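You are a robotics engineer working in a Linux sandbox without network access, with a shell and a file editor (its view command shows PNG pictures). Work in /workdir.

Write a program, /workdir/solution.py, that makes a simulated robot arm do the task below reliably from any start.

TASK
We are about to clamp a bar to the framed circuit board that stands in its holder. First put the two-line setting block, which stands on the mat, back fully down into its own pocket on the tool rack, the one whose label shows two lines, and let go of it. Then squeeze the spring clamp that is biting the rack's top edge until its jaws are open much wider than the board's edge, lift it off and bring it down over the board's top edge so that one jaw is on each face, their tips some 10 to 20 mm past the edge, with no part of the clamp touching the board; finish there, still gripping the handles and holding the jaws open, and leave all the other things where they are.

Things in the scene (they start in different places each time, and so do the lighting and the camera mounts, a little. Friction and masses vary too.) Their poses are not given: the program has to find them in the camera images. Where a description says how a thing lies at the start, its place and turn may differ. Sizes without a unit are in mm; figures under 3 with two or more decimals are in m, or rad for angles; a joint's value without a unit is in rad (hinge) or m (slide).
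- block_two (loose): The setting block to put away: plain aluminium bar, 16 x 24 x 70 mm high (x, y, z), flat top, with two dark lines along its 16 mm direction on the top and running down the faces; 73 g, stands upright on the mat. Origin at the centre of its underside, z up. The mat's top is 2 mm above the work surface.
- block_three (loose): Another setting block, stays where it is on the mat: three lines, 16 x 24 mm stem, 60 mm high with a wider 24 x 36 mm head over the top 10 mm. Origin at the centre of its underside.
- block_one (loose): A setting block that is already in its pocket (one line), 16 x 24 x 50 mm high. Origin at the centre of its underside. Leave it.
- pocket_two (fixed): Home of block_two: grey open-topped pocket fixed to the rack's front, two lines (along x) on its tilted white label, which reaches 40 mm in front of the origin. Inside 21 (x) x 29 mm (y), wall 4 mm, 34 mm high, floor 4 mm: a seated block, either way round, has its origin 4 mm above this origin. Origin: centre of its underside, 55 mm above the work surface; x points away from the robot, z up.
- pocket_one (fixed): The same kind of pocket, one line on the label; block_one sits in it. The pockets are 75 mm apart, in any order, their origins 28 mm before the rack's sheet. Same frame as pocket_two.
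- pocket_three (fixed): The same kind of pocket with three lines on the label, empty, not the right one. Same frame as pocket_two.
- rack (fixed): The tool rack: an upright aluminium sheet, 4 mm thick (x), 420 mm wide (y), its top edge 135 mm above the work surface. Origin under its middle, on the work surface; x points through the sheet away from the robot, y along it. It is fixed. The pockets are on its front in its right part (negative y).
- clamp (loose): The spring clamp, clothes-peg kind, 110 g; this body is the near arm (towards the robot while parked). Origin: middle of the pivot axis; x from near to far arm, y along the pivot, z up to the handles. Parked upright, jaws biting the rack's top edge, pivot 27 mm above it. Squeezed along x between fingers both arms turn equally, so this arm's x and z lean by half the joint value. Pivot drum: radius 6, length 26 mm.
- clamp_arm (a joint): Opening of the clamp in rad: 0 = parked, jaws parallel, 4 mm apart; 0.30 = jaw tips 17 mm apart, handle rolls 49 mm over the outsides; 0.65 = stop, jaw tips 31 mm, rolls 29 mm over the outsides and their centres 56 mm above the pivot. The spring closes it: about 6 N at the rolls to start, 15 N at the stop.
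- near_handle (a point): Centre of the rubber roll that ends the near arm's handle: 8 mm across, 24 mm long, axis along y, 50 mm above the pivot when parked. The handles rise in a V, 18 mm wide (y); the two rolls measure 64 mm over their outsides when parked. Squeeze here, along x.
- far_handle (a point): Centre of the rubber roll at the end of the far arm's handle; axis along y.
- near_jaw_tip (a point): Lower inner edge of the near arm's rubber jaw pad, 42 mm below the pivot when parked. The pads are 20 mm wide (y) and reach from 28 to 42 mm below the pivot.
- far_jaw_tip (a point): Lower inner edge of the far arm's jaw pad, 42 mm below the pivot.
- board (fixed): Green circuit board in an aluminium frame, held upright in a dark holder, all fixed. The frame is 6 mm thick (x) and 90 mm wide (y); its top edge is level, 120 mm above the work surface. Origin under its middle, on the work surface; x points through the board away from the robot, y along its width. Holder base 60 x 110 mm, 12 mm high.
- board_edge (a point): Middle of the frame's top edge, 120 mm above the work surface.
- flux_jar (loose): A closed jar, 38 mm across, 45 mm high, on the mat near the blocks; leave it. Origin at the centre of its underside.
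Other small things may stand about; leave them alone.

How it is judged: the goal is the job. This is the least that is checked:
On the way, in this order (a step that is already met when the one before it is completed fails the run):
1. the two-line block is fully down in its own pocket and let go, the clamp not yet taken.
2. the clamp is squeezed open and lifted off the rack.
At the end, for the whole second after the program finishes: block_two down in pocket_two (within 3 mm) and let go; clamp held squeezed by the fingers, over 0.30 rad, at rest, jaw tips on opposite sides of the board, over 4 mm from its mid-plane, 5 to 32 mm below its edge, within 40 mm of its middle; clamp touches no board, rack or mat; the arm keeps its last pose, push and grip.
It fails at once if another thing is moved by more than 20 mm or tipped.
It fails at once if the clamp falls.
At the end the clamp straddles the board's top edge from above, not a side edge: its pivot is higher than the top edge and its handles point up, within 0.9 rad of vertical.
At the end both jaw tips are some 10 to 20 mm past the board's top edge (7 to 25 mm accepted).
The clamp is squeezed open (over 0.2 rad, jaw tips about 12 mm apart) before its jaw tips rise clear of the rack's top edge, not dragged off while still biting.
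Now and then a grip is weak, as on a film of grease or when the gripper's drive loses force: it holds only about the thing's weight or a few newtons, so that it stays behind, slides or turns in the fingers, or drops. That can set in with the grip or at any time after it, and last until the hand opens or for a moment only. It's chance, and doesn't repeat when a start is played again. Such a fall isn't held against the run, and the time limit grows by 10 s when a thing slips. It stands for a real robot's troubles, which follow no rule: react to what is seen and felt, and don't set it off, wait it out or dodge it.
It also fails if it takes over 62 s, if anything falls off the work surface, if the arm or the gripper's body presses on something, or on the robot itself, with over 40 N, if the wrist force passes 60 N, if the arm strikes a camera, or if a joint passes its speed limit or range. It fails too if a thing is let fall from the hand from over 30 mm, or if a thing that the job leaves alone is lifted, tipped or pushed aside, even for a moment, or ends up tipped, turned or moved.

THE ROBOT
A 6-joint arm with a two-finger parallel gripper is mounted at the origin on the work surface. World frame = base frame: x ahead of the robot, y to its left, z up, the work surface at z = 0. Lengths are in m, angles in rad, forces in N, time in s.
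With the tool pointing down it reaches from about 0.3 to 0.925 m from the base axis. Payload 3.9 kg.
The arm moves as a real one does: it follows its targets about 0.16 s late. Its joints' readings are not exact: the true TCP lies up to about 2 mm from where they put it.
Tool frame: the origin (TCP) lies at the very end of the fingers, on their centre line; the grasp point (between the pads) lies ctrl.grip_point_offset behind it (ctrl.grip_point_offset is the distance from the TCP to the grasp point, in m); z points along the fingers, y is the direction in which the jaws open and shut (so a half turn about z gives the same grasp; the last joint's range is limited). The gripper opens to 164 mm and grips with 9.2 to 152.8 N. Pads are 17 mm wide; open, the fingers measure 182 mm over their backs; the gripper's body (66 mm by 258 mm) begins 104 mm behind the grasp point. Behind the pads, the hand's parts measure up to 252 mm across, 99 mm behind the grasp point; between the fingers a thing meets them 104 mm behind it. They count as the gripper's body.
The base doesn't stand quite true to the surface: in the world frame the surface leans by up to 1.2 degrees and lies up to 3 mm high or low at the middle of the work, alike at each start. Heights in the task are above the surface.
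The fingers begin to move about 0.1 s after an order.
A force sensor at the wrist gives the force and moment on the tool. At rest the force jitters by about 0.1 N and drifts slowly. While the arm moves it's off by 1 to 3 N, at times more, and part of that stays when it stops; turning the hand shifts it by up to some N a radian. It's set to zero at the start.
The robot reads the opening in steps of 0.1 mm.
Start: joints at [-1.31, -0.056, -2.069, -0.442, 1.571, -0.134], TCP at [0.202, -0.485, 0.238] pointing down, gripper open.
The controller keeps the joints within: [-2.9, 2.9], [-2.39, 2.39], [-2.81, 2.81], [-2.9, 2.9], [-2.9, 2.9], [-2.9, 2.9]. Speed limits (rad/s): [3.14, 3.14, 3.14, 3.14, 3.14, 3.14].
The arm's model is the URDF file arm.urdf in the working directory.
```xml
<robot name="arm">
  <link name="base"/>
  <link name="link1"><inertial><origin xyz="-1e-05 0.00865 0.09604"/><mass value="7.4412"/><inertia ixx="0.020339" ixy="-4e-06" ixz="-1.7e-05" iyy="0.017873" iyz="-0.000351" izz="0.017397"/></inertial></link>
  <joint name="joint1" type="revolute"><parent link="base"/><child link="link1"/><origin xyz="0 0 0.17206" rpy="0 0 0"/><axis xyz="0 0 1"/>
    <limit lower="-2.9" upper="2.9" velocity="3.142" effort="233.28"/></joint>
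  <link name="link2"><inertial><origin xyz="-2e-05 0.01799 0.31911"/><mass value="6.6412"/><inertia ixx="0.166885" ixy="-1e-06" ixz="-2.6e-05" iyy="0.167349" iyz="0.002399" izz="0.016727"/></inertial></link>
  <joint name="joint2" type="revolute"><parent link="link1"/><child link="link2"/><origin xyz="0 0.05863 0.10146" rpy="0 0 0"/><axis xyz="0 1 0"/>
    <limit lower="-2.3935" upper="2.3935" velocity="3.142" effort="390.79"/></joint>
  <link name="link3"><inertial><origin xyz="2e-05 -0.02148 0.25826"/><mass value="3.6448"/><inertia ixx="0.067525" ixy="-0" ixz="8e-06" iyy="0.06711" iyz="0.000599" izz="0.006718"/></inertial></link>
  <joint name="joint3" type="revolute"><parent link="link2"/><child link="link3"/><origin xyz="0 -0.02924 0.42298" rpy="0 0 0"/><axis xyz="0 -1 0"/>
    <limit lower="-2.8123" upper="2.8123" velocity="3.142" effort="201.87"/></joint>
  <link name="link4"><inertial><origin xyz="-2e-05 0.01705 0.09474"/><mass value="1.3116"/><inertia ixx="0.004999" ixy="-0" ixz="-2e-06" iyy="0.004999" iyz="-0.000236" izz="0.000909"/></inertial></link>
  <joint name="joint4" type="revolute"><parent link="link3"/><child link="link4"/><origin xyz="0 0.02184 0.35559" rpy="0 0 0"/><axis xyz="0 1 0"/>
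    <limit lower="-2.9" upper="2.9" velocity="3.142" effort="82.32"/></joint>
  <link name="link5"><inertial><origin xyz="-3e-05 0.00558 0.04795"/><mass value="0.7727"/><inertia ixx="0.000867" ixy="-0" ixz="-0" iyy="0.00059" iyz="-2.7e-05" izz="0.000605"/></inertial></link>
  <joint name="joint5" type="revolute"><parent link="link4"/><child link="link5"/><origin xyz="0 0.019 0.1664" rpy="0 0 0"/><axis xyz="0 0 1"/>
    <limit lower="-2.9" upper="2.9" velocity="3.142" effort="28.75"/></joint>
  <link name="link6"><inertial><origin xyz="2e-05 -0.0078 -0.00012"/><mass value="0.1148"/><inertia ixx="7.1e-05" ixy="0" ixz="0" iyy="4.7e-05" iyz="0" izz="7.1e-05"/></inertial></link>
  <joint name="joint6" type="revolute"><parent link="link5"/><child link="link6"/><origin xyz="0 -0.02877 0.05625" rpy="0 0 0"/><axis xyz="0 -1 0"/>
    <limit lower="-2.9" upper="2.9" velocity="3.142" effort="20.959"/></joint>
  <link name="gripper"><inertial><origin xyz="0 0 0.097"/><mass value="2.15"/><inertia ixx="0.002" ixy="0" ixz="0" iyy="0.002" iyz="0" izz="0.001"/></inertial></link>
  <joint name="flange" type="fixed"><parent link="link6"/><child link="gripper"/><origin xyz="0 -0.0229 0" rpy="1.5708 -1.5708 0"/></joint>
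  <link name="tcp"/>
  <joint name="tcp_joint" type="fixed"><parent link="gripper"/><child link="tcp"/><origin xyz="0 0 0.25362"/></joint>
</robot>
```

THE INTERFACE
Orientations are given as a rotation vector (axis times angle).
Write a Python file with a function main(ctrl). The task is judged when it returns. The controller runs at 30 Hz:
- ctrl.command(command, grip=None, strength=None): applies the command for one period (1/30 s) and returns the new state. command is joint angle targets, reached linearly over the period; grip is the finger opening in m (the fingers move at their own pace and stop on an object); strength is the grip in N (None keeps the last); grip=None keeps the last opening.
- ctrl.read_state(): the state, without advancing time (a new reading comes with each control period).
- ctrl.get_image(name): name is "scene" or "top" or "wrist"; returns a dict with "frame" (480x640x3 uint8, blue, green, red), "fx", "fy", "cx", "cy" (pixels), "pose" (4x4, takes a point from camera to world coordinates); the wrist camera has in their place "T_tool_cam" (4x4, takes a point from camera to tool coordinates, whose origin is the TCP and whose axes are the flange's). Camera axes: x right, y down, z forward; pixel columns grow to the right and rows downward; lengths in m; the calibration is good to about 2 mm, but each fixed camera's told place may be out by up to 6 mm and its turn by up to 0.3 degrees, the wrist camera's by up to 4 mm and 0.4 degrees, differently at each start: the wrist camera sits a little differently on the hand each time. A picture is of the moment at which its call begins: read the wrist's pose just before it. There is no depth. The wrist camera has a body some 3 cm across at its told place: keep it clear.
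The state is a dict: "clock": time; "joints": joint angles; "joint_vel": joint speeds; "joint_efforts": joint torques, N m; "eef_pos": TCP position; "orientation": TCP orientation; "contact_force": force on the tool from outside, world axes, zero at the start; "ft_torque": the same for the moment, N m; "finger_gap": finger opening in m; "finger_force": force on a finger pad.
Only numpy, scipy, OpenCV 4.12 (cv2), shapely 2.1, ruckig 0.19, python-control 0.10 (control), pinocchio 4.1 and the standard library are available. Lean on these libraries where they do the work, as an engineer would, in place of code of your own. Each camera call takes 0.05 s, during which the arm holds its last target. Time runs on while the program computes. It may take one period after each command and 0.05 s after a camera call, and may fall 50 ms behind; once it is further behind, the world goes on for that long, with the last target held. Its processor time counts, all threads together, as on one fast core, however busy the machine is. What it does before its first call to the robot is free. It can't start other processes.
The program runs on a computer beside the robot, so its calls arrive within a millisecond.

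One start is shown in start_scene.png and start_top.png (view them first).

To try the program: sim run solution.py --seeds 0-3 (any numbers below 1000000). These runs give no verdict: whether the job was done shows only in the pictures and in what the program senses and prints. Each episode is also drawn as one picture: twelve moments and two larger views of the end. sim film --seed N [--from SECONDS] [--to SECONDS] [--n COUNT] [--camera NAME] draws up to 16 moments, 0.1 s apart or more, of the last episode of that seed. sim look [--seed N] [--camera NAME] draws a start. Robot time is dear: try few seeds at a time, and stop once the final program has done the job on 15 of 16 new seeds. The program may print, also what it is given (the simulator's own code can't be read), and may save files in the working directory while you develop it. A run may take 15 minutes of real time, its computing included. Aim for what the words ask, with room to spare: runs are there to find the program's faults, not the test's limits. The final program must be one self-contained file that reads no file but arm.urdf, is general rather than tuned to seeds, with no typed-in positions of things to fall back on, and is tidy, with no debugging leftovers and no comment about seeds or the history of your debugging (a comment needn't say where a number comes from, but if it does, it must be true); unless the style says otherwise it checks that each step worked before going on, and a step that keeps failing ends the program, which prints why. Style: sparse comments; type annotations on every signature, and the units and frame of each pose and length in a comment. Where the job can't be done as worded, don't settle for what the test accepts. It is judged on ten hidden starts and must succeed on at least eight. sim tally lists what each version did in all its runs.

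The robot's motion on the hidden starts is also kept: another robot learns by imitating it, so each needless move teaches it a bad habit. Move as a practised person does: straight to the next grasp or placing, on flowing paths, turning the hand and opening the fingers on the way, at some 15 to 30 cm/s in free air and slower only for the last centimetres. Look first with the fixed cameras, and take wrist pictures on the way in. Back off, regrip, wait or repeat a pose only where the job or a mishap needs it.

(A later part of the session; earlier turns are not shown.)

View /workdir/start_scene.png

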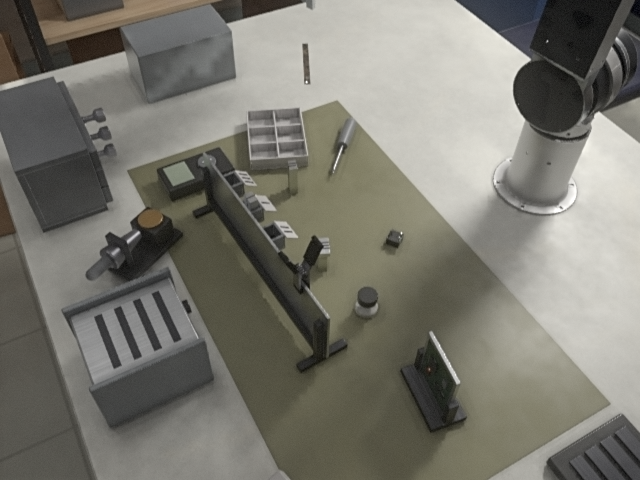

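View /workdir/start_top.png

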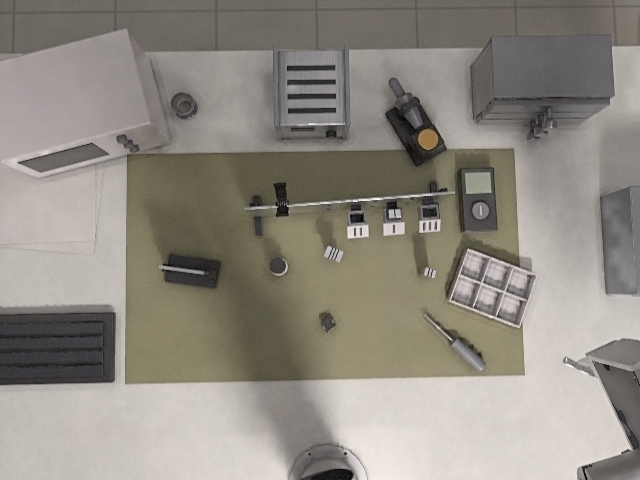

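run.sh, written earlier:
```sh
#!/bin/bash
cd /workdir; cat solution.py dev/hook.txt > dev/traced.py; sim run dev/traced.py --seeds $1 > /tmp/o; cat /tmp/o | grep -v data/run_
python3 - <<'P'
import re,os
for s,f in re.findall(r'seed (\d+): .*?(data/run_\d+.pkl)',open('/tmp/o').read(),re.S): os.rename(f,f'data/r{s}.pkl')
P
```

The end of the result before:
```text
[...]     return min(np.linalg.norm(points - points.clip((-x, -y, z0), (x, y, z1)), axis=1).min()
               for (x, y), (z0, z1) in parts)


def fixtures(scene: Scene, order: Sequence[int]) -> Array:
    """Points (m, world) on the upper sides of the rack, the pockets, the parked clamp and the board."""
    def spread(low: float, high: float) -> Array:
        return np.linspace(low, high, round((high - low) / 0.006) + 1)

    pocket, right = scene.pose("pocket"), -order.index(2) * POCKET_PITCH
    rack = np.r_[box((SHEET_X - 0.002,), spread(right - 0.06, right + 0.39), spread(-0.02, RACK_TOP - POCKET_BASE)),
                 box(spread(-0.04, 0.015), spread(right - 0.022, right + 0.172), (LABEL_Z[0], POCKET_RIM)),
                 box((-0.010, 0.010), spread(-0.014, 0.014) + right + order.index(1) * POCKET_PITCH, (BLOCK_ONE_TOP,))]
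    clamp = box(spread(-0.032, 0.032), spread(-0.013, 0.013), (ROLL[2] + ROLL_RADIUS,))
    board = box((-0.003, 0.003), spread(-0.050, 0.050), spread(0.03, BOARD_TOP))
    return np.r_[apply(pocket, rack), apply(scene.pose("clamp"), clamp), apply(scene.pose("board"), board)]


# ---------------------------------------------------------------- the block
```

```bash
cd /workdir; cat > /tmp/mc.py <<'E'
import sys,types; sys.path[:0]=['/workdir']
import numpy as np, solution as S
rng=np.random.default_rng(0); R=[]
for i in range(1500):
    rack=S.pose((.58,-.05,0),(0,0,rng.uniform(-.14,.14))); order=tuple(rng.permutation([1,2,3])); mid=rack@S.pose((-.03,-.085,0))
    f=dict(pocket=mid@S.pose((0,(order.index(2)-1)*.075,.055)),clamp=mid@S.pose((.03,rng.uniform(.185,.24),.162)),block=rack@S.pose((rng.uniform(-.13,-.098),rng.uniform(.04,.2),.002),(0,0,rng.uniform(-.8,.8))),board=S.pose((.45,.33,0)))
    sc=S.Scene(f,S.View(0,np.eye(3),np.eye(4),np.eye(4),np.zeros(6),0)); j=S.BlockJob.__new__(S.BlockJob); j.scene=sc;j.order=order;j.seat=S.pose((0,0,.004)); j.arm=types.SimpleNamespace(goal=S.top_grasp(0,-1.176))
    t,pt,d=j.plan_grasp(); ob=S.fixtures(sc,order); ob=ob[ob[:,2]>.145]
    R.append((S.room(f['block']@S.top_grasp(.07-d,t),.04,ob),S.room(f['pocket']@j.seat@S.top_grasp(.07-d,pt),.04,ob),d,pt))
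R=np.array(R); print(np.percentile(R[:,:2],[0,1,5,20],axis=0).round(4),(R[:,2]<.02).mean(),(R[:,3]==0).mean())
E
python3 /tmp/mc.py; dev/run.sh 0 | cut -c1-200; dev/run.sh 100-106 | cut -c1-200 | grep -v drawn
```

```text
[[0.0017 0.007 ]
 [0.0074 0.007 ]
 [0.0127 0.007 ]
 [0.0257 0.0477]] 0.14333333333333334 0.6166666666666667
seed 0: ran (16.14 s, 0.19 s of it while the program computed)
  peaks (forces smoothed over 0.04 s; joint_speed as a share of its limit): {'wrist_N': 7.15, 'joint_speed': 0.37}
    Done: the block is in its pocket and the open clamp straddles the board.
seed 0 drawn, picture: /workdir/pics/film_51_0.png
1 run
seed 100: ran (15.53 s, 0.25 s of it while the program computed)
  peaks (forces smoothed over 0.04 s; joint_speed as a share of its limit): {'wrist_N': 6.77, 'joint_speed': 0.37}
    Done: the block is in its pocket and the open clamp straddles the board.
seed 101: ran (14.92 s, 0.15 s of it while the program computed)
  peaks (forces smoothed over 0.04 s; joint_speed as a share of its limit): {'wrist_N': 6.68, 'joint_speed': 0.35}
    Done: the block is in its pocket and the open clamp straddles the board.
seed 102: ran (14.4 s, 0.22 s of it while the program computed)
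  peaks (forces smoothed over 0.04 s; joint_speed as a share of its limit): {'wrist_N': 7.96, 'joint_speed': 0.38}
    Done: the block is in its pocket and the open clamp straddles the board.
seed 103: ran (14.07 s, 0.22 s of it while the program computed)
  peaks (forces smoothed over 0.04 s; joint_speed as a share of its limit): {'wrist_N': 6.56, 'joint_speed': 0.33}
    Done: the block is in its pocket and the open clamp straddles the board.
seed 104: ran (17.45 s, 0.17 s of it while the program computed)
  peaks (forces smoothed over 0.04 s; joint_speed as a share of its limit): {'wrist_N': 6.43, 'joint_speed': 0.37}
    At 4.5 s the block slipped in the fingers.
    Done: the block is in its pocket and the open clamp straddles the board.
seed 105: ran (13.97 s, 0.17 s of it while the program computed)
  peaks (forces smoothed over 0.04 s; joint_speed as a share of its limit): {'wrist_N': 5.63, 'joint_speed': 0.49}
    Done: the block is in its pocket and the open clamp straddles the board.
seed 106: ran (14.11 s, 0.19 s of it while the program computed)
  peaks (forces smoothed over 0.04 s; joint_speed as a share of its limit): {'wrist_N': 7.88, 'joint_speed': 0.4}
    Done: the block is in its pocket and the open clamp straddles the board.
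7 run
```

```bash
cd /workdir && wc -l solution.py && sed -n 1,640p solution.py
```

```bash
cd /workdir && sed -n 641,1300p solution.py
```

```text
1250 solution.py
"""Put the two-line setting block into its pocket, then hold the opened clamp over the board.

Lengths are in m, angles in rad, forces in N, times in s. A pose is a 4x4 matrix that takes
points from a thing's own frame to its parent's: the world (robot base) unless stated.
"""
from __future__ import annotations

import copy
import itertools
from dataclasses import dataclass
from functools import cached_property
from typing import Any, Callable, Iterable, Sequence

import cv2
import numpy as np
import pinocchio as pin
from ruckig import InputParameter, Ruckig, Trajectory
from scipy.ndimage import binary_erosion, map_coordinates

cv2.setNumThreads(1)
Array = np.ndarray

# Heights above the work surface, m.
MAT = 0.002
POCKET_BASE = 0.055
RACK_TOP = 0.135
BOARD_TOP = 0.120
PIVOT = RACK_TOP + 0.027
# Block frame (origin under its middle), m.
BLOCK_SIZE, BLOCK_BEVEL = np.array([0.016, 0.024, 0.070]), 0.0004
BLOCK_LINES, BLOCK_LINE_HALF = (-0.0032, 0.0032), 0.0013
# Pocket frame (origin under its middle), m.
POCKET_FLOOR, POCKET_RIM, POCKET_PITCH = 0.004, 0.034, 0.075
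BLOCK_ONE_TOP = POCKET_FLOOR + 0.050
SHEET_X = 0.030
LABEL_X, LABEL_Z, LABEL_HALF = (-0.0392, -0.0160), (0.0140, 0.0298), 0.022
LINE_X, LINE_RAISE, LINE_PITCH, LINE_HALF = (-0.0364, -0.0199), 0.0014, 0.012, 0.0024
# Clamp frame (origin on the pivot, z midway between the handles), m; parked.
ROLL = np.array([0.028, 0.0, 0.050])
JAW_TIP = np.array([0.002, 0.0, -0.042])
ROLL_RADIUS, ROLL_HALF, CLAMP_STOP = 0.004, 0.012, 0.65
# Tool frame, m.
BODY_HALF, BODY_Z = (0.033, 0.129), (-0.254, -0.110)


class Failure(Exception):
    """The job cannot go on."""


class Mishap(Failure):
    """A step went wrong in a way that a fresh grasp may mend."""


def pose(xyz: Sequence[float] = (0, 0, 0), rotvec: Sequence[float] = (0, 0, 0)) -> Array:
    T = np.eye(4)
    T[:3, :3] = pin.exp3(np.array(rotvec, float))
    T[:3, 3] = xyz
    return T


def apply(T: Array, points: Array) -> Array:
    return points @ T[:3, :3].T + T[:3, 3]


def raised(T: Array, height: float) -> Array:
    """T moved by height (m) along its parent's z."""
    return pose((0, 0, height)) @ T


def heading(T: Array) -> float:
    return float(np.arctan2(T[1, 0], T[0, 0]))


def separation(A: Array, B: Array) -> float:
    """Distance (m) between two poses; a turn of 1 rad counts as 0.2 m."""
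    return max(np.linalg.norm(A[:3, 3] - B[:3, 3]), 0.2 * np.linalg.norm(pin.log3(A[:3, :3].T @ B[:3, :3])))


def box(*spans: Sequence[float]) -> Array:
    return np.array(list(itertools.product(*spans)), float)


@dataclass
class View:
    frame: Array
    K: Array  # pixels
    camera: Array  # told pose of the camera: in the world if fixed, in the tool if on the wrist
    tool: Array  # TCP pose in the world, from the joints
    twist: Array  # TCP velocity in the tool frame, m/s and rad/s
    gap: float  # m

    @cached_property
    def channels(self) -> tuple[Array, Array, Array]:
        blue, _, red = cv2.split(self.frame.astype(np.float32))
        return blue, red, 100 * np.minimum((blue + 10) / (red + 10), 1)


# ---------------------------------------------------------------- search in a picture from above

# Against the olive mat, bright metal shows best in blue, dark parts in red, and anything grey
# in blue over red.
BLUE, RED, GREYNESS = range(3)
MIN_SCORE = 0.55
HALF_TURN = np.linspace(-np.pi / 2, np.pi / 2, 14, endpoint=False)
CELL = 0.002  # m per template pixel
Patch = tuple[float, float, float, float, float]  # x0, x1, y0, y1 (m, thing's frame), brightness


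@dataclass
class Layer:
    """How a thing looks from above at one height; rows run along its x, columns along its y."""
    corner: Array  # first pixel, m: x and y in the thing's frame, z above the surface
    template: Array
    channel: int


def paint(height: float, channel: int, ground: Patch, patches: Iterable[Patch]) -> Layer:
    fine = 8
    counts = [round((ground[i + 1] - ground[i]) / CELL) + 1 for i in (0, 2)]
    x, y = [ground[i] + (np.arange(n * fine) - (fine - 1) / 2) * CELL / fine
            for i, n in zip((0, 2), counts)]
    image = np.full((len(x), len(y)), ground[4], np.float32)
    for x0, x1, y0, y1, level in patches:
        image[np.ix_((x > x0) & (x < x1), (y > y0) & (y < y1))] = level
    image = cv2.GaussianBlur(image, (0, 0), 0.3 * fine)
    return Layer(np.array([ground[0], ground[2], height]),
                 cv2.resize(image, counts[::-1], interpolation=cv2.INTER_AREA), channel)


def label_lines(count: int) -> Array:
    return (np.arange(count) - (count - 1) / 2) * LINE_PITCH


def pocket_layer(count: int) -> Layer:
    patches = [(*LABEL_X, -LABEL_HALF, LABEL_HALF, 1.0), (-0.0145, 0.0145, -0.0185, 0.0185, 0.5),
               (-0.0105, 0.0105, -0.0145, 0.0145, 0.6 if count == 1 else 0.1)]
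    patches += [(*LINE_X, y - LINE_HALF, y + LINE_HALF, 0.1) for y in label_lines(count)]
    return paint(POCKET_BASE + 0.026, BLUE, (-0.046, 0.014, -0.030, 0.030, 0.35), patches)


POCKET_LAYERS = {count: pocket_layer(count) for count in (1, 2, 3)}
BLOCK_LAYERS = [paint(MAT + BLOCK_SIZE[2], BLUE, (-0.016, 0.016, -0.020, 0.020, 0.3),
                      [(-0.008, 0.008, -0.012, 0.012, 1.0)]
                      + [(-0.008, 0.008, y - BLOCK_LINE_HALF, y + BLOCK_LINE_HALF, 0.0)
                         for y in BLOCK_LINES]),
                paint(MAT + BLOCK_SIZE[2], GREYNESS, (-0.018, 0.018, -0.022, 0.022, 0.0),
                      [(-0.008, 0.008, -0.012, 0.012, 1.0)])]
CLAMP_LAYERS = [paint(PIVOT + ROLL[2], RED, (-0.040, 0.040, -0.022, 0.022, 1.0),
                      [(-0.032, 0.032, -0.010, 0.010, 0.0),
                       (0.024, 0.032, -ROLL_HALF, ROLL_HALF, 0.0),
                       (-0.032, -0.024, -ROLL_HALF, ROLL_HALF, 0.0)])]
BOARD_LAYERS = [paint(BOARD_TOP, BLUE, (-0.010, 0.010, -0.052, 0.052, 0.0),
                      [(-0.003, 0.003, -0.045, 0.045, 1.0)]),
                paint(0.012, GREYNESS, (-0.044, 0.044, -0.068, 0.068, 0.0),
                      [(-0.030, 0.030, -0.055, 0.055, 1.0)])]


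def lying_layers(flat: bool) -> list[Layer]:
    """The block lying along x, on a wide face (its lines show) or on a narrow one."""
    height, width = BLOCK_SIZE[:2] if flat else BLOCK_SIZE[1::-1]
    face = (-0.035, 0.035, -width / 2, width / 2, 1.0)
    lines = [(-0.035, 0.035, y - BLOCK_LINE_HALF, y + BLOCK_LINE_HALF, 0.0) for y in BLOCK_LINES]
    return [paint(MAT + height, BLUE, (-0.044, 0.044, -0.020, 0.020, 0.3), [face] + lines * flat),
            paint(MAT + height, GREYNESS, (-0.046, 0.046, -0.022, 0.022, 0.0), [face])]


def flatten(view: View, channel: int, area: Array, corner: Array, shape: Sequence[int]) -> Array:
    """The picture resampled on a level grid that starts at the corner (m, the area's frame)."""
    grid = np.array([[0, CELL, corner[0]], [CELL, 0, corner[1]], [0, 0, corner[2]], [0, 0, 1]])
    warp = view.K @ (np.linalg.inv(view.camera) @ area @ grid)[:3]
    return cv2.warpPerspective(view.channels[channel], warp, (shape[1], shape[0]),
                               flags=cv2.INTER_LINEAR | cv2.WARP_INVERSE_MAP)


def match(view: View, layer: Layer, area: Array, cells: Array) -> Array:
    """Correlation of the layer at each grid point within +-cells of the area's origin (world)."""
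    flat = flatten(view, layer.channel, area, layer.corner - np.r_[cells * CELL, 0],
                   2 * cells + layer.template.shape)
    return cv2.matchTemplate(flat, layer.template, cv2.TM_CCOEFF_NORMED)


def peak(scores: Array, area: Array) -> tuple[float, Array]:
    """Best score of a correlation map and its pose (world, at the surface)."""
    index = np.array(np.unravel_index(scores.argmax(), scores.shape))
    offset = (index - np.array(scores.shape) // 2) * CELL
    return float(scores.max()), area @ pose((*offset, 0))


def search(view: View, layers: list[Layer], area: Array, half: Sequence[float],
           turns: Iterable[float]) -> tuple[float, Array]:
    """Best score and pose (world) of a thing within +-half (m) of the area's origin."""
    for half, turns in ((half, turns), ((0.008, 0.008), np.linspace(-0.12, 0.12, 9))):
        cells = np.round(np.array(half) / CELL).astype(int)
        areas = [area @ pose(rotvec=(0, 0, turn)) for turn in turns]
        score, area = max((peak(np.mean([match(view, layer, a, cells) for layer in layers], axis=0), a)
                           for a in areas), key=lambda found: found[0])
    return score, area


def search_pockets(view: View, area: Array, half: Sequence[float]) -> tuple[float, Array, tuple[int, ...]]:
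    """Score, pose of the middle pocket (world, at the surface) and the line counts from right to left."""
    def row(around: Array, cells: Array) -> tuple[float, Array, tuple[int, ...]]:
        step = round(POCKET_PITCH / CELL)
        maps = {n: match(view, layer, around, cells + (0, step)) for n, layer in POCKET_LAYERS.items()}
        width = 2 * cells[1] + 1
        sums = {order: sum(maps[n][:, i * step:i * step + width] for i, n in enumerate(order)) / 3
                for order in itertools.permutations(maps)}
        order = max(sums, key=lambda o: sums[o].max())
        return *peak(sums[order], around), order

    cells = np.round(np.array(half) / CELL).astype(int)
    for turns in (np.linspace(-0.3, 0.3, 9), np.linspace(-0.05, 0.05, 11)):
        score, area, order = max((row(area @ pose(rotvec=(0, 0, t)), cells) for t in turns),
                                 key=lambda found: found[0])
        cells = np.array([4, 4])
    return score, area, order


def survey(view: View) -> tuple[dict[str, Array], tuple[int, ...]]:
    """Rough world poses of the things, and the pockets' line counts from right to left."""
    axis = view.camera[:3, 2]
    centre = pose(view.camera[:3, 3] - axis * view.camera[2, 3] / axis[2])
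    score, middle, order = search_pockets(view, centre, (0.24, 0.36))
    best = {"pocket": (score, middle),
            "clamp": search(view, CLAMP_LAYERS, middle @ pose((SHEET_X, 0.24, 0)), (0.004, 0.12), [0.0]),
            "block": search(view, BLOCK_LAYERS, centre, (0.30, 0.30), HALF_TURN),
            "board": search(view, BOARD_LAYERS, centre, (0.24, 0.44), np.linspace(-0.6, 0.6, 11))}
    for name, (score, _) in best.items():
        if score < MIN_SCORE:
            raise Failure(f"the {name} was not found in the top picture")
    along = (np.linalg.inv(middle) @ best["clamp"][1])[1, 3]
    return {"pocket": middle @ pose((0, (order.index(2) - 1) * POCKET_PITCH, POCKET_BASE)),
            "clamp": middle @ pose((SHEET_X, along, PIVOT)),
            "block": raised(best["block"][1], MAT), "board": best["board"][1]}, order


def clutter(view: View, block: Array) -> Array:
    """Points (m, world) over all that stands within 0.4 m of the block, taken as 62 mm high."""
    corner, stride = np.array([-0.4, -0.4, 0.040]), 3
    grey = cv2.blur(flatten(view, GREYNESS, block, corner, (401, 401)), (3, 3))
    taken = grey[::stride, ::stride] > 86
    taken[binary_erosion(taken, iterations=2) & (np.indices(taken.shape) % 3).any(axis=0)] = False
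    xy = corner[:2] + np.argwhere(taken) * stride * CELL
    xy = xy[np.linalg.norm(xy, axis=1) > 0.030]
    return apply(block, np.c_[xy, np.full(len(xy), 0.060)])


# ---------------------------------------------------------------- tracking in wrist pictures

@dataclass
class Edges:
    """Points on a thing's edges (m, its frame). Seen along `along`, the left side is the
    brighter one where `signed`."""
    points: Array
    along: Array
    signed: Array

    def __add__(self, other: Edges) -> Edges:
        return Edges(*(np.concatenate(pair) for pair in zip(vars(self).values(), vars(other).values())))

    def moved(self, T: Array) -> Edges:
        return Edges(apply(T, self.points), self.along @ T[:3, :3].T, self.signed)

    def mirrored(self, axis: int) -> Edges:
        """These edges and their mirror image."""
        flip = 1 - 2 * np.eye(3)[axis]
        return self + Edges(self.points * flip, -self.along * flip, self.signed)


NO_EDGES = Edges(np.empty((0, 3)), np.empty((0, 3)), np.empty(0, bool))


def edge(start: Sequence[float], end: Sequence[float], signed: bool = True,
         spacing: float = 0.004) -> Edges:
    span = np.subtract(end, start)
    length = np.linalg.norm(span)
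    count = max(2, round(length / spacing))
    shares = (np.arange(count) + 1) / (count + 1)
    return Edges(start + shares[:, None] * span, np.tile(span / length, (count, 1)),
                 np.full(count, signed))


def outline(xs: Sequence[float], ys: Sequence[float], zs: Sequence[float], bright: bool,
            spacing: float = 0.004) -> Edges:
    """Upward-facing rectangle, at heights zs over xs, brighter or darker than its surround."""
    corners = [(xs[i], ys[j], zs[i]) for i, j in ((0, 0), (1, 0), (1, 1), (0, 1))]
    corners = corners if bright else corners[::-1]
    return sum((edge(a, b, True, spacing) for a, b in zip(corners, corners[1:] + corners[:1])), NO_EDGES)


def line_edges(half_length: float, height: float) -> Edges:
    """The block's two dark lines, along x on a face at the given height (m)."""
    low, high = BLOCK_LINES[1] - BLOCK_LINE_HALF, BLOCK_LINES[1] + BLOCK_LINE_HALF
    return (edge((half_length, low, height), (-half_length, low, height), spacing=half_length / 4)
            + edge((-half_length, high, height), (half_length, high, height), spacing=half_length / 4)
            ).mirrored(1)


def block_edges() -> Edges:
    (x, y), top = BLOCK_SIZE[:2] / 2 - BLOCK_BEVEL, BLOCK_SIZE[2]
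    return outline((-x, x), (-y, y), (top, top), True, 0.002) + line_edges(x, top)


def lying_pose(flat: bool) -> Array:
    """The block lying along x, in a frame on the mat under its middle."""
    roll = pose(rotvec=(0, 0, 0 if flat else np.pi / 2))
    return pose((-BLOCK_SIZE[2] / 2, 0, BLOCK_SIZE[0 if flat else 1] / 2), (0, np.pi / 2, 0)) @ roll


def lying_edges(flat: bool) -> Edges:
    """The face that is up when the block lies, in the block's frame."""
    height, width = BLOCK_SIZE[:2] if flat else BLOCK_SIZE[1::-1]
    x, y = BLOCK_SIZE[2] / 2 - BLOCK_BEVEL, width / 2 - BLOCK_BEVEL
    edges = outline((-x, x), (-y, y), (height, height), True)
    return (edges + line_edges(x, height) if flat else edges).moved(np.linalg.inv(lying_pose(flat)))


def pocket_edges(order: Sequence[int]) -> Edges:
    """All three pockets in the frame of the two-line one."""
    edges = NO_EDGES
    line_z = np.interp(LINE_X, LABEL_X, LABEL_Z) + LINE_RAISE
    for index, count in enumerate(order):
        one = outline(LABEL_X, (-LABEL_HALF, LABEL_HALF), LABEL_Z, True, 0.006)
        for y in label_lines(count):
            one += outline(LINE_X, (y - LINE_HALF, y + LINE_HALF), line_z, False, 0.006)
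        if count != 1:
            one += outline((-0.0105, 0.0105), (-0.0145, 0.0145), (POCKET_RIM,) * 2, False, 0.006)
        edges += one.moved(pose((0, (index - order.index(2)) * POCKET_PITCH, 0)))
    return edges


def opened(point: Array, angle: float) -> Array:
< truncated lines 334-349 >
..."""Jaws, drum, handles and rolls as they show between the fingers, from the -y side."""
    jaw = [(0.0218, 0.002, -0.0378), (0.0218, -0.010, -0.0378), (0.0148, -0.010, -0.0378),
           (0.0112, -0.010, -0.028)]
    edges = sum((edge(a, b, spacing=0.002) for a, b in zip(jaw, jaw[1:])), NO_EDGES)
    return (edges + edge((0.0035, -0.013, -0.004), (0, -0.013, -0.0052), spacing=0.001)
            + edge((0.0116, -0.009, 0.0145), (0.005, -0.009, 0.0145), spacing=0.0012)
            + edge((0.0125, -0.012, 0.060), (0.0065, -0.012, 0.060), False, 0.001)).mirrored(0)


def board_edges() -> Edges:
    return outline((-0.003, 0.003), (-0.045, 0.045), (BOARD_TOP,) * 2, True, 0.002)


def finger_edges(gap: float) -> Edges:
    """Outline of the dark pads and the fingers' backs, in the tool frame."""
    pad, joint, back = gap / 2 - 0.0002, gap / 2 + 0.0027, gap / 2 + 0.0087
    right = (edge((-0.006, pad, -0.0015), (0.006, pad, -0.0015), spacing=0.0015)
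             + edge((0.0078, pad, -0.0015), (0.0078, joint, -0.0015), spacing=0.0007)
             + edge((0.0078, joint, -0.0015), (0.0078, joint, -0.045), spacing=0.003)
             + edge((0.0085, joint, 0), (0.0085, back, 0), False, 0.0015)
             + edge((0.0085, back, -0.003), (0.008, back + 0.0032, -0.050), False, 0.008))
    return right.mirrored(1)


def finger_hulls(gap: float) -> list[Array]:
    """Corners of the two fingers, with a margin, in the tool frame."""
    hull = np.r_[box((-0.010, 0.010), (gap / 2 - 0.001, gap / 2 + 0.011), (0.001,)),
                 box((-0.010, 0.010), (gap / 2 - 0.001, gap / 2 + 0.016), (-0.080,))]
    return [hull, hull * (1, -1, 1)]


class Picture:
    """A wrist picture prepared for finding edges."""

    def __init__(self, frame: Array) -> None:
        grey = cv2.transform(frame.astype(np.float32), np.array([[0.5, 0.25, 0.25]]))
        grey = cv2.GaussianBlur(grey, (0, 0), 0.6)
        self.dx = cv2.Sobel(grey, cv2.CV_32F, 1, 0, scale=1 / 8)
        self.dy = cv2.Sobel(grey, cv2.CV_32F, 0, 1, scale=1 / 8)

    def best_shift(self, pixels: Array, normals: Array, signed: Array, radius: Array) -> Array:
        """Whole-pixel shift within +-radius that puts most of the points on edges."""
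        shifts = np.mgrid[-radius[0]:radius[0] + 1, -radius[1]:radius[1] + 1].reshape(2, -1).T
        u, v = np.moveaxis(np.round(pixels).astype(int) + shifts[:, None], 2, 0)
        u, v = u.clip(0, self.dx.shape[1] - 1), v.clip(0, self.dx.shape[0] - 1)
        slope = self.dx[v, u] * normals[:, 0] + self.dy[v, u] * normals[:, 1]
        support = np.tanh(np.where(signed, slope, np.abs(slope)) / 15).mean(axis=1)
        return shifts[np.argmax(support - 0.05 * ((shifts / radius) ** 2).sum(axis=1))]

    def snap(self, pixels: Array, normals: Array, signed: Array, reach: float) -> tuple[Array, Array]:
        """The strongest edge along each normal, in pixels, and whether there is one."""
        steps = np.arange(-reach, reach + 0.5, 1.0)
        where = (pixels[:, None] + normals[:, None] * steps[:, None]).T[::-1]
        slope = sum(map_coordinates(d, where, order=1) * n for d, n in zip((self.dx, self.dy), normals.T))
        slope = np.where(signed, slope, np.abs(slope))
        best = slope[1:-1].argmax(axis=0) + 1
        before, top, after = (slope[best + k, np.arange(len(best))] for k in (-1, 0, 1))
        found = (top > 2.5) & (top >= before) & (top >= after)
        fraction = (after - before) / (2 * np.maximum(2 * top - before - after, 1e-3))
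        return pixels + normals * (steps[best] + fraction.clip(-0.5, 0.5))[:, None], found


class Scene:
    """Kalman filter over the wrist camera's mount and the poses of the surface and the things.

    Each has a nominal pose in its parent and a six-number error along the parent's axes: a shift
    (m) and a turn (rad) about its own origin. The state ends with the time (s) by which a picture
    trails the joints' readings and the relative error of the focal length.
    """
    NAMES = ("camera", "surface", "block", "pocket", "clamp", "board")
    DELAY, FOCAL = -2, -1
    SHARP_FLOW = 130.0  # pixels/s: faster image motion blurs the edges

    def __init__(self, found: dict[str, Array], view: View) -> None:
        self.slot = {name: np.arange(6 * i, 6 * i + 6) for i, name in enumerate(self.NAMES)}
        self.x = np.r_[np.zeros(6 * len(self.NAMES)), 0.004, 0.0]
        self.P = np.diag(np.r_[self.x[:-2], 0.005 ** 2, 0.004 ** 2])
        self.parent: dict[str, str] = {}
        self.nominal: dict[str, Array] = {}
        self.K = view.K
        self.tool, self.twist = view.tool, view.twist
        surface = pose((*found["pocket"][:2, 3], 0))
        self.place("camera", "tool", view.camera, [0.0025] * 3 + [0.005, 0.005, 0.004])
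        self.place("surface", "world", surface, [0.005, 0.005, 0.004, 0.010, 0.010, 0.005])
        for name, turn in (("block", 0.08), ("pocket", 0.015), ("board", 0.04)):
            self.place(name, "surface", np.linalg.inv(surface) @ found[name],
                       [0.002, 0.002, 0.0005, 0, 0, turn])
        self.place("clamp", "pocket", np.linalg.inv(found["pocket"]) @ found["clamp"],
                   [0.001, 0.003, 0.0005, 0, 0, 0.005])

    def place(self, name: str, parent: str, nominal: Array, sigma: Sequence[float]) -> None:
        slot = self.slot[name]
        self.parent[name], self.nominal[name] = parent, nominal
        self.x[slot] = self.P[slot] = self.P[:, slot] = 0
        self.loosen(name, sigma)

    def loosen(self, name: str, sigma: Sequence[float]) -> None:
        self.P[self.slot[name], self.slot[name]] += np.square(sigma)

    def local(self, name: str, x: Array | None = None) -> Array:
        """Pose in its parent."""
        error = (self.x if x is None else x)[self.slot[name]]
        T = pose(self.nominal[name][:3, 3] + error[:3], error[3:])
        T[:3, :3] = T[:3, :3] @ self.nominal[name][:3, :3]
        return T

    def pose(self, name: str, x: Array | None = None) -> Array:
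        """Pose in the world, as the joints' readings have it."""
        if name == "world":
            return np.eye(4)
        if name == "tool":
            back = -(self.x if x is None else x)[self.DELAY] * self.twist
            return self.tool @ pose(back[:3], back[3:])
        return self.pose(self.parent[name], x) @ self.local(name, x)

    def chain(self, name: str) -> list[int]:
        return [*self.slot[name], *self.chain(self.parent[name])] if name in self.slot else []

    def project(self, name: str, points: Array, x: Array | None = None) -> Array:
        """Wrist-picture pixels of points (m) in the named frame."""
        x = self.x if x is None else x
        seen = apply(np.linalg.inv(self.pose("camera", x)) @ self.pose(name, x), points)
        focal = self.K.diagonal()[:2] * (1 + x[self.FOCAL])
        return seen[:, :2] / np.maximum(seen[:, 2:], 0.01) * focal + self.K[:2, 2]

    def sensitivity(self, name: str, points: Array, pixels: Array, index: int) -> Array:
        x = self.x.copy()
        x[index] += 1e-6
        return (self.project(name, points, x) - pixels) / 1e-6

    def shown(self, name: str, points: Array, mask: Array) -> Array:
        """Which points would be in plain, sharp view; none if they are too few to fit."""
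        pixels = self.project(name, points)
        u, v = np.round(pixels).astype(int).T
        shown = mask[v.clip(0, mask.shape[0] - 1), u.clip(0, mask.shape[1] - 1)] > 0
        shown &= np.linalg.norm(self.sensitivity(name, points, pixels, self.DELAY), axis=1) < self.SHARP_FLOW
        return shown & (shown.sum() >= max(16, 0.2 * len(shown)))

    def advance(self, tool: Array, twist: Array) -> None:
        """The joints' errors change as the arm moves, which looks like a shift of the surface."""
        self.loosen("surface", [0.0015 * separation(self.tool, tool) ** 0.5] * 3 + [0] * 3)
        self.tool, self.twist = tool, twist

    def clear_view(self, hulls: Iterable[tuple[str, Array]] = ()) -> Array:
        """Mask of the pixels hidden neither by the gripper's body nor by the given hulls."""
        mask = np.zeros((480, 640), np.uint8)
        body_row = self.project("tool", np.array([[-0.006, 0, 0]]))[0, 1]
        mask[4:int(body_row), 4:-4] = 1
        for name, points in hulls:
            hull = cv2.convexHull(np.round(self.project(name, points)).astype(np.int32))
            cv2.fillConvexPoly(mask, hull, 0)
        return mask

    def update(self, picture: Picture, name: str, edges: Edges, mask: Array,
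               agreement: float = 0.55) -> bool:
        """Fit the edges of the named thing; the estimate is kept if the picture doesn't show them."""
        shown = self.shown(name, edges.points, mask)
        if not shown.any():
            return False
        points, signed = edges.points[shown], edges.signed[shown]
        pixels = self.project(name, points)
        tangents = self.project(name, points + 1e-4 * edges.along[shown]) - pixels
        normals = tangents[:, ::-1] * (1, -1) / np.linalg.norm(tangents, axis=1, keepdims=True)
        J = np.zeros((*pixels.shape, len(self.x)))
        for i in (*self.chain("camera"), *self.chain(name), self.DELAY, self.FOCAL):
            if self.P[i, i] > 0:
                J[..., i] = self.sensitivity(name, points, pixels, i)
        spread = np.sqrt(np.diag(J.mean(axis=0) @ self.P @ J.mean(axis=0).T))
        radius = np.clip(np.ceil(3 * spread + 2), 3, 22).astype(int)
        every = slice(None, None, 1 + len(points) // 100)
        guess = pixels + picture.best_shift(pixels[every], normals[every], signed[every], radius)

        # Errors shared by a picture's points: a small shift of them all, and bright areas bleeding.
        H = np.einsum("ni,nij->nj", normals, J)
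        wobble = 0.3 + 0.003 * np.abs(J[..., self.DELAY]).mean(axis=0)
        H = np.c_[H, wobble * normals, 0.3 * signed]
        prior = np.eye(H.shape[1])
        prior[:-3, :-3] = self.P
        misfit = np.zeros(len(points))
        for reach in (3, 2, 2):
            snapped, found = picture.snap(guess, normals, signed, reach)
            offset = ((snapped - pixels) * normals).sum(axis=1) + 0.15 * signed
            for _ in range(2):
                weight = found / (1 + (misfit / 0.5) ** 2) / 0.7 ** 2
                posterior = np.linalg.solve(np.eye(len(prior)) + prior @ (H.T * weight) @ H, prior)
                step = posterior @ H.T @ (weight * offset)
                misfit = offset - H @ step
            guess = pixels + J @ step[:-3] + wobble * step[-3:-1]
        if np.mean(found & (np.abs(misfit) < 0.8)) < agreement:
            return False
        self.x += step[:-3]
        self.P = (posterior + posterior.T)[:-3, :-3] / 2
        return True


# ---------------------------------------------------------------- motion

PERIOD, PICTURE_TIME, LAG = 1 / 30, 0.05, 0.16
FAST = 0.28  # m/s
JOINT_SPEED = 2.2  # rad/s


class Stroke:
    """A jerk-limited straight move, rest to rest. Strokes that overlap in time add up to a curve."""

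    def __init__(self, start: float, origin: Array, goal: Array, speed: float) -> None:
        self.start = start
        self.shift = goal[:3, 3] - origin[:3, 3]  # m, world
        self.turn = pin.log3(goal[:3, :3] @ origin[:3, :3].T)  # rad, world
        self.length = max(separation(origin, goal), 1e-5)
        limits = InputParameter(1)
        limits.current_position, limits.target_position = [0.0], [self.length]
        limits.max_velocity, limits.max_acceleration, limits.max_jerk = [speed], [0.9], [6.0]
        self.profile = Trajectory(1)
        Ruckig(1).calculate(limits, self.profile)
        self.end = start + self.profile.duration

    def add_to(self, T: Array, clock: float) -> Array:
        share = self.profile.at_time(np.clip(clock, self.start, self.end) - self.start)[0][0] / self.length
        T = T.copy()
        T[:3, :3] = pin.exp3(share * self.turn) @ T[:3, :3]
        T[:3, 3] += share * self.shift
        return T


class Arm:
    """Streams TCP poses (world) to the controller."""

    def __init__(self, ctrl: Any) -> None:
        self.model = pin.buildModelFromUrdf("arm.urdf")
        self.data = self.model.createData()
        self.tcp = self.model.getFrameId("tcp")
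        self.ctrl = ctrl
        self.state = ctrl.read_state()
        self.clock = 0.0  # s of motion; time lost in computing is left out, so targets never jump
        self.sent = 0.0  # the clock time of the last target
        self.joints = np.array(self.state["joints"])
        self.opening: float = self.state["finger_gap"]
        self.strength: float | None = None
        self.strokes: list[Stroke] = []
        self.origin = self.target = self.goal = self.tool

    @property
    def gap(self) -> float:
        return self.state["finger_gap"]

    @property
    def force(self) -> Array:
        return np.array(self.state["contact_force"])

    @property
    def tool(self) -> Array:
        return pose(self.state["eef_pos"], self.state["orientation"])

    @property
    def twist(self) -> Array:
        J = pin.computeFrameJacobian(self.model, self.data, np.array(self.state["joints"]), self.tcp)
        return J @ self.state["joint_vel"]

    def solve(self, T: Array, joints: Array) -> Array | None:
        for _ in range(20):
            J = pin.computeFrameJacobian(self.model, self.data, joints, self.tcp)
            pin.framesForwardKinematics(self.model, self.data, joints)
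            error = pin.log6(self.data.oMf[self.tcp].actInv(pin.SE3(T))).vector
            if np.abs(error).max() < 1e-6:
                return joints if np.all(np.abs(joints) < self.model.upperPositionLimit - 0.05) else None
            joints = joints + np.linalg.solve(J.T @ J + 1e-6 * np.eye(6), J.T @ error)
        return None

    def reaches(self, *goals: Array) -> bool:
        """Whether straight moves through these poses keep the joints in range and off the table."""
        joints = self.joints
        for origin, goal in itertools.pairwise((self.goal, *goals)):
            stroke = Stroke(0.0, origin, goal, FAST)
            for clock in np.linspace(0, stroke.end, 7)[1:]:
                joints = self.solve(stroke.add_to(origin, clock), joints)
                if joints is None or min(joint.translation[2] for joint in self.data.oMi[3:]) < 0.15:
                    return False
        return True

    def move(self, goal: Array, speed: float = FAST) -> float:
        """Start towards the goal on top of any motion under way; returns the time of arrival."""
        self.strokes.append(Stroke(self.clock, self.goal, goal, speed))
        self.goal = goal
        return self.strokes[-1].end

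    def halt(self, here: bool = True) -> None:
        """Stop where the hand is now or, more gently, where its target has got to."""
        self.strokes = []
        if here:
            self.target, self.joints = self.tool, np.array(self.state["joints"])
        self.origin = self.goal = self.target
```

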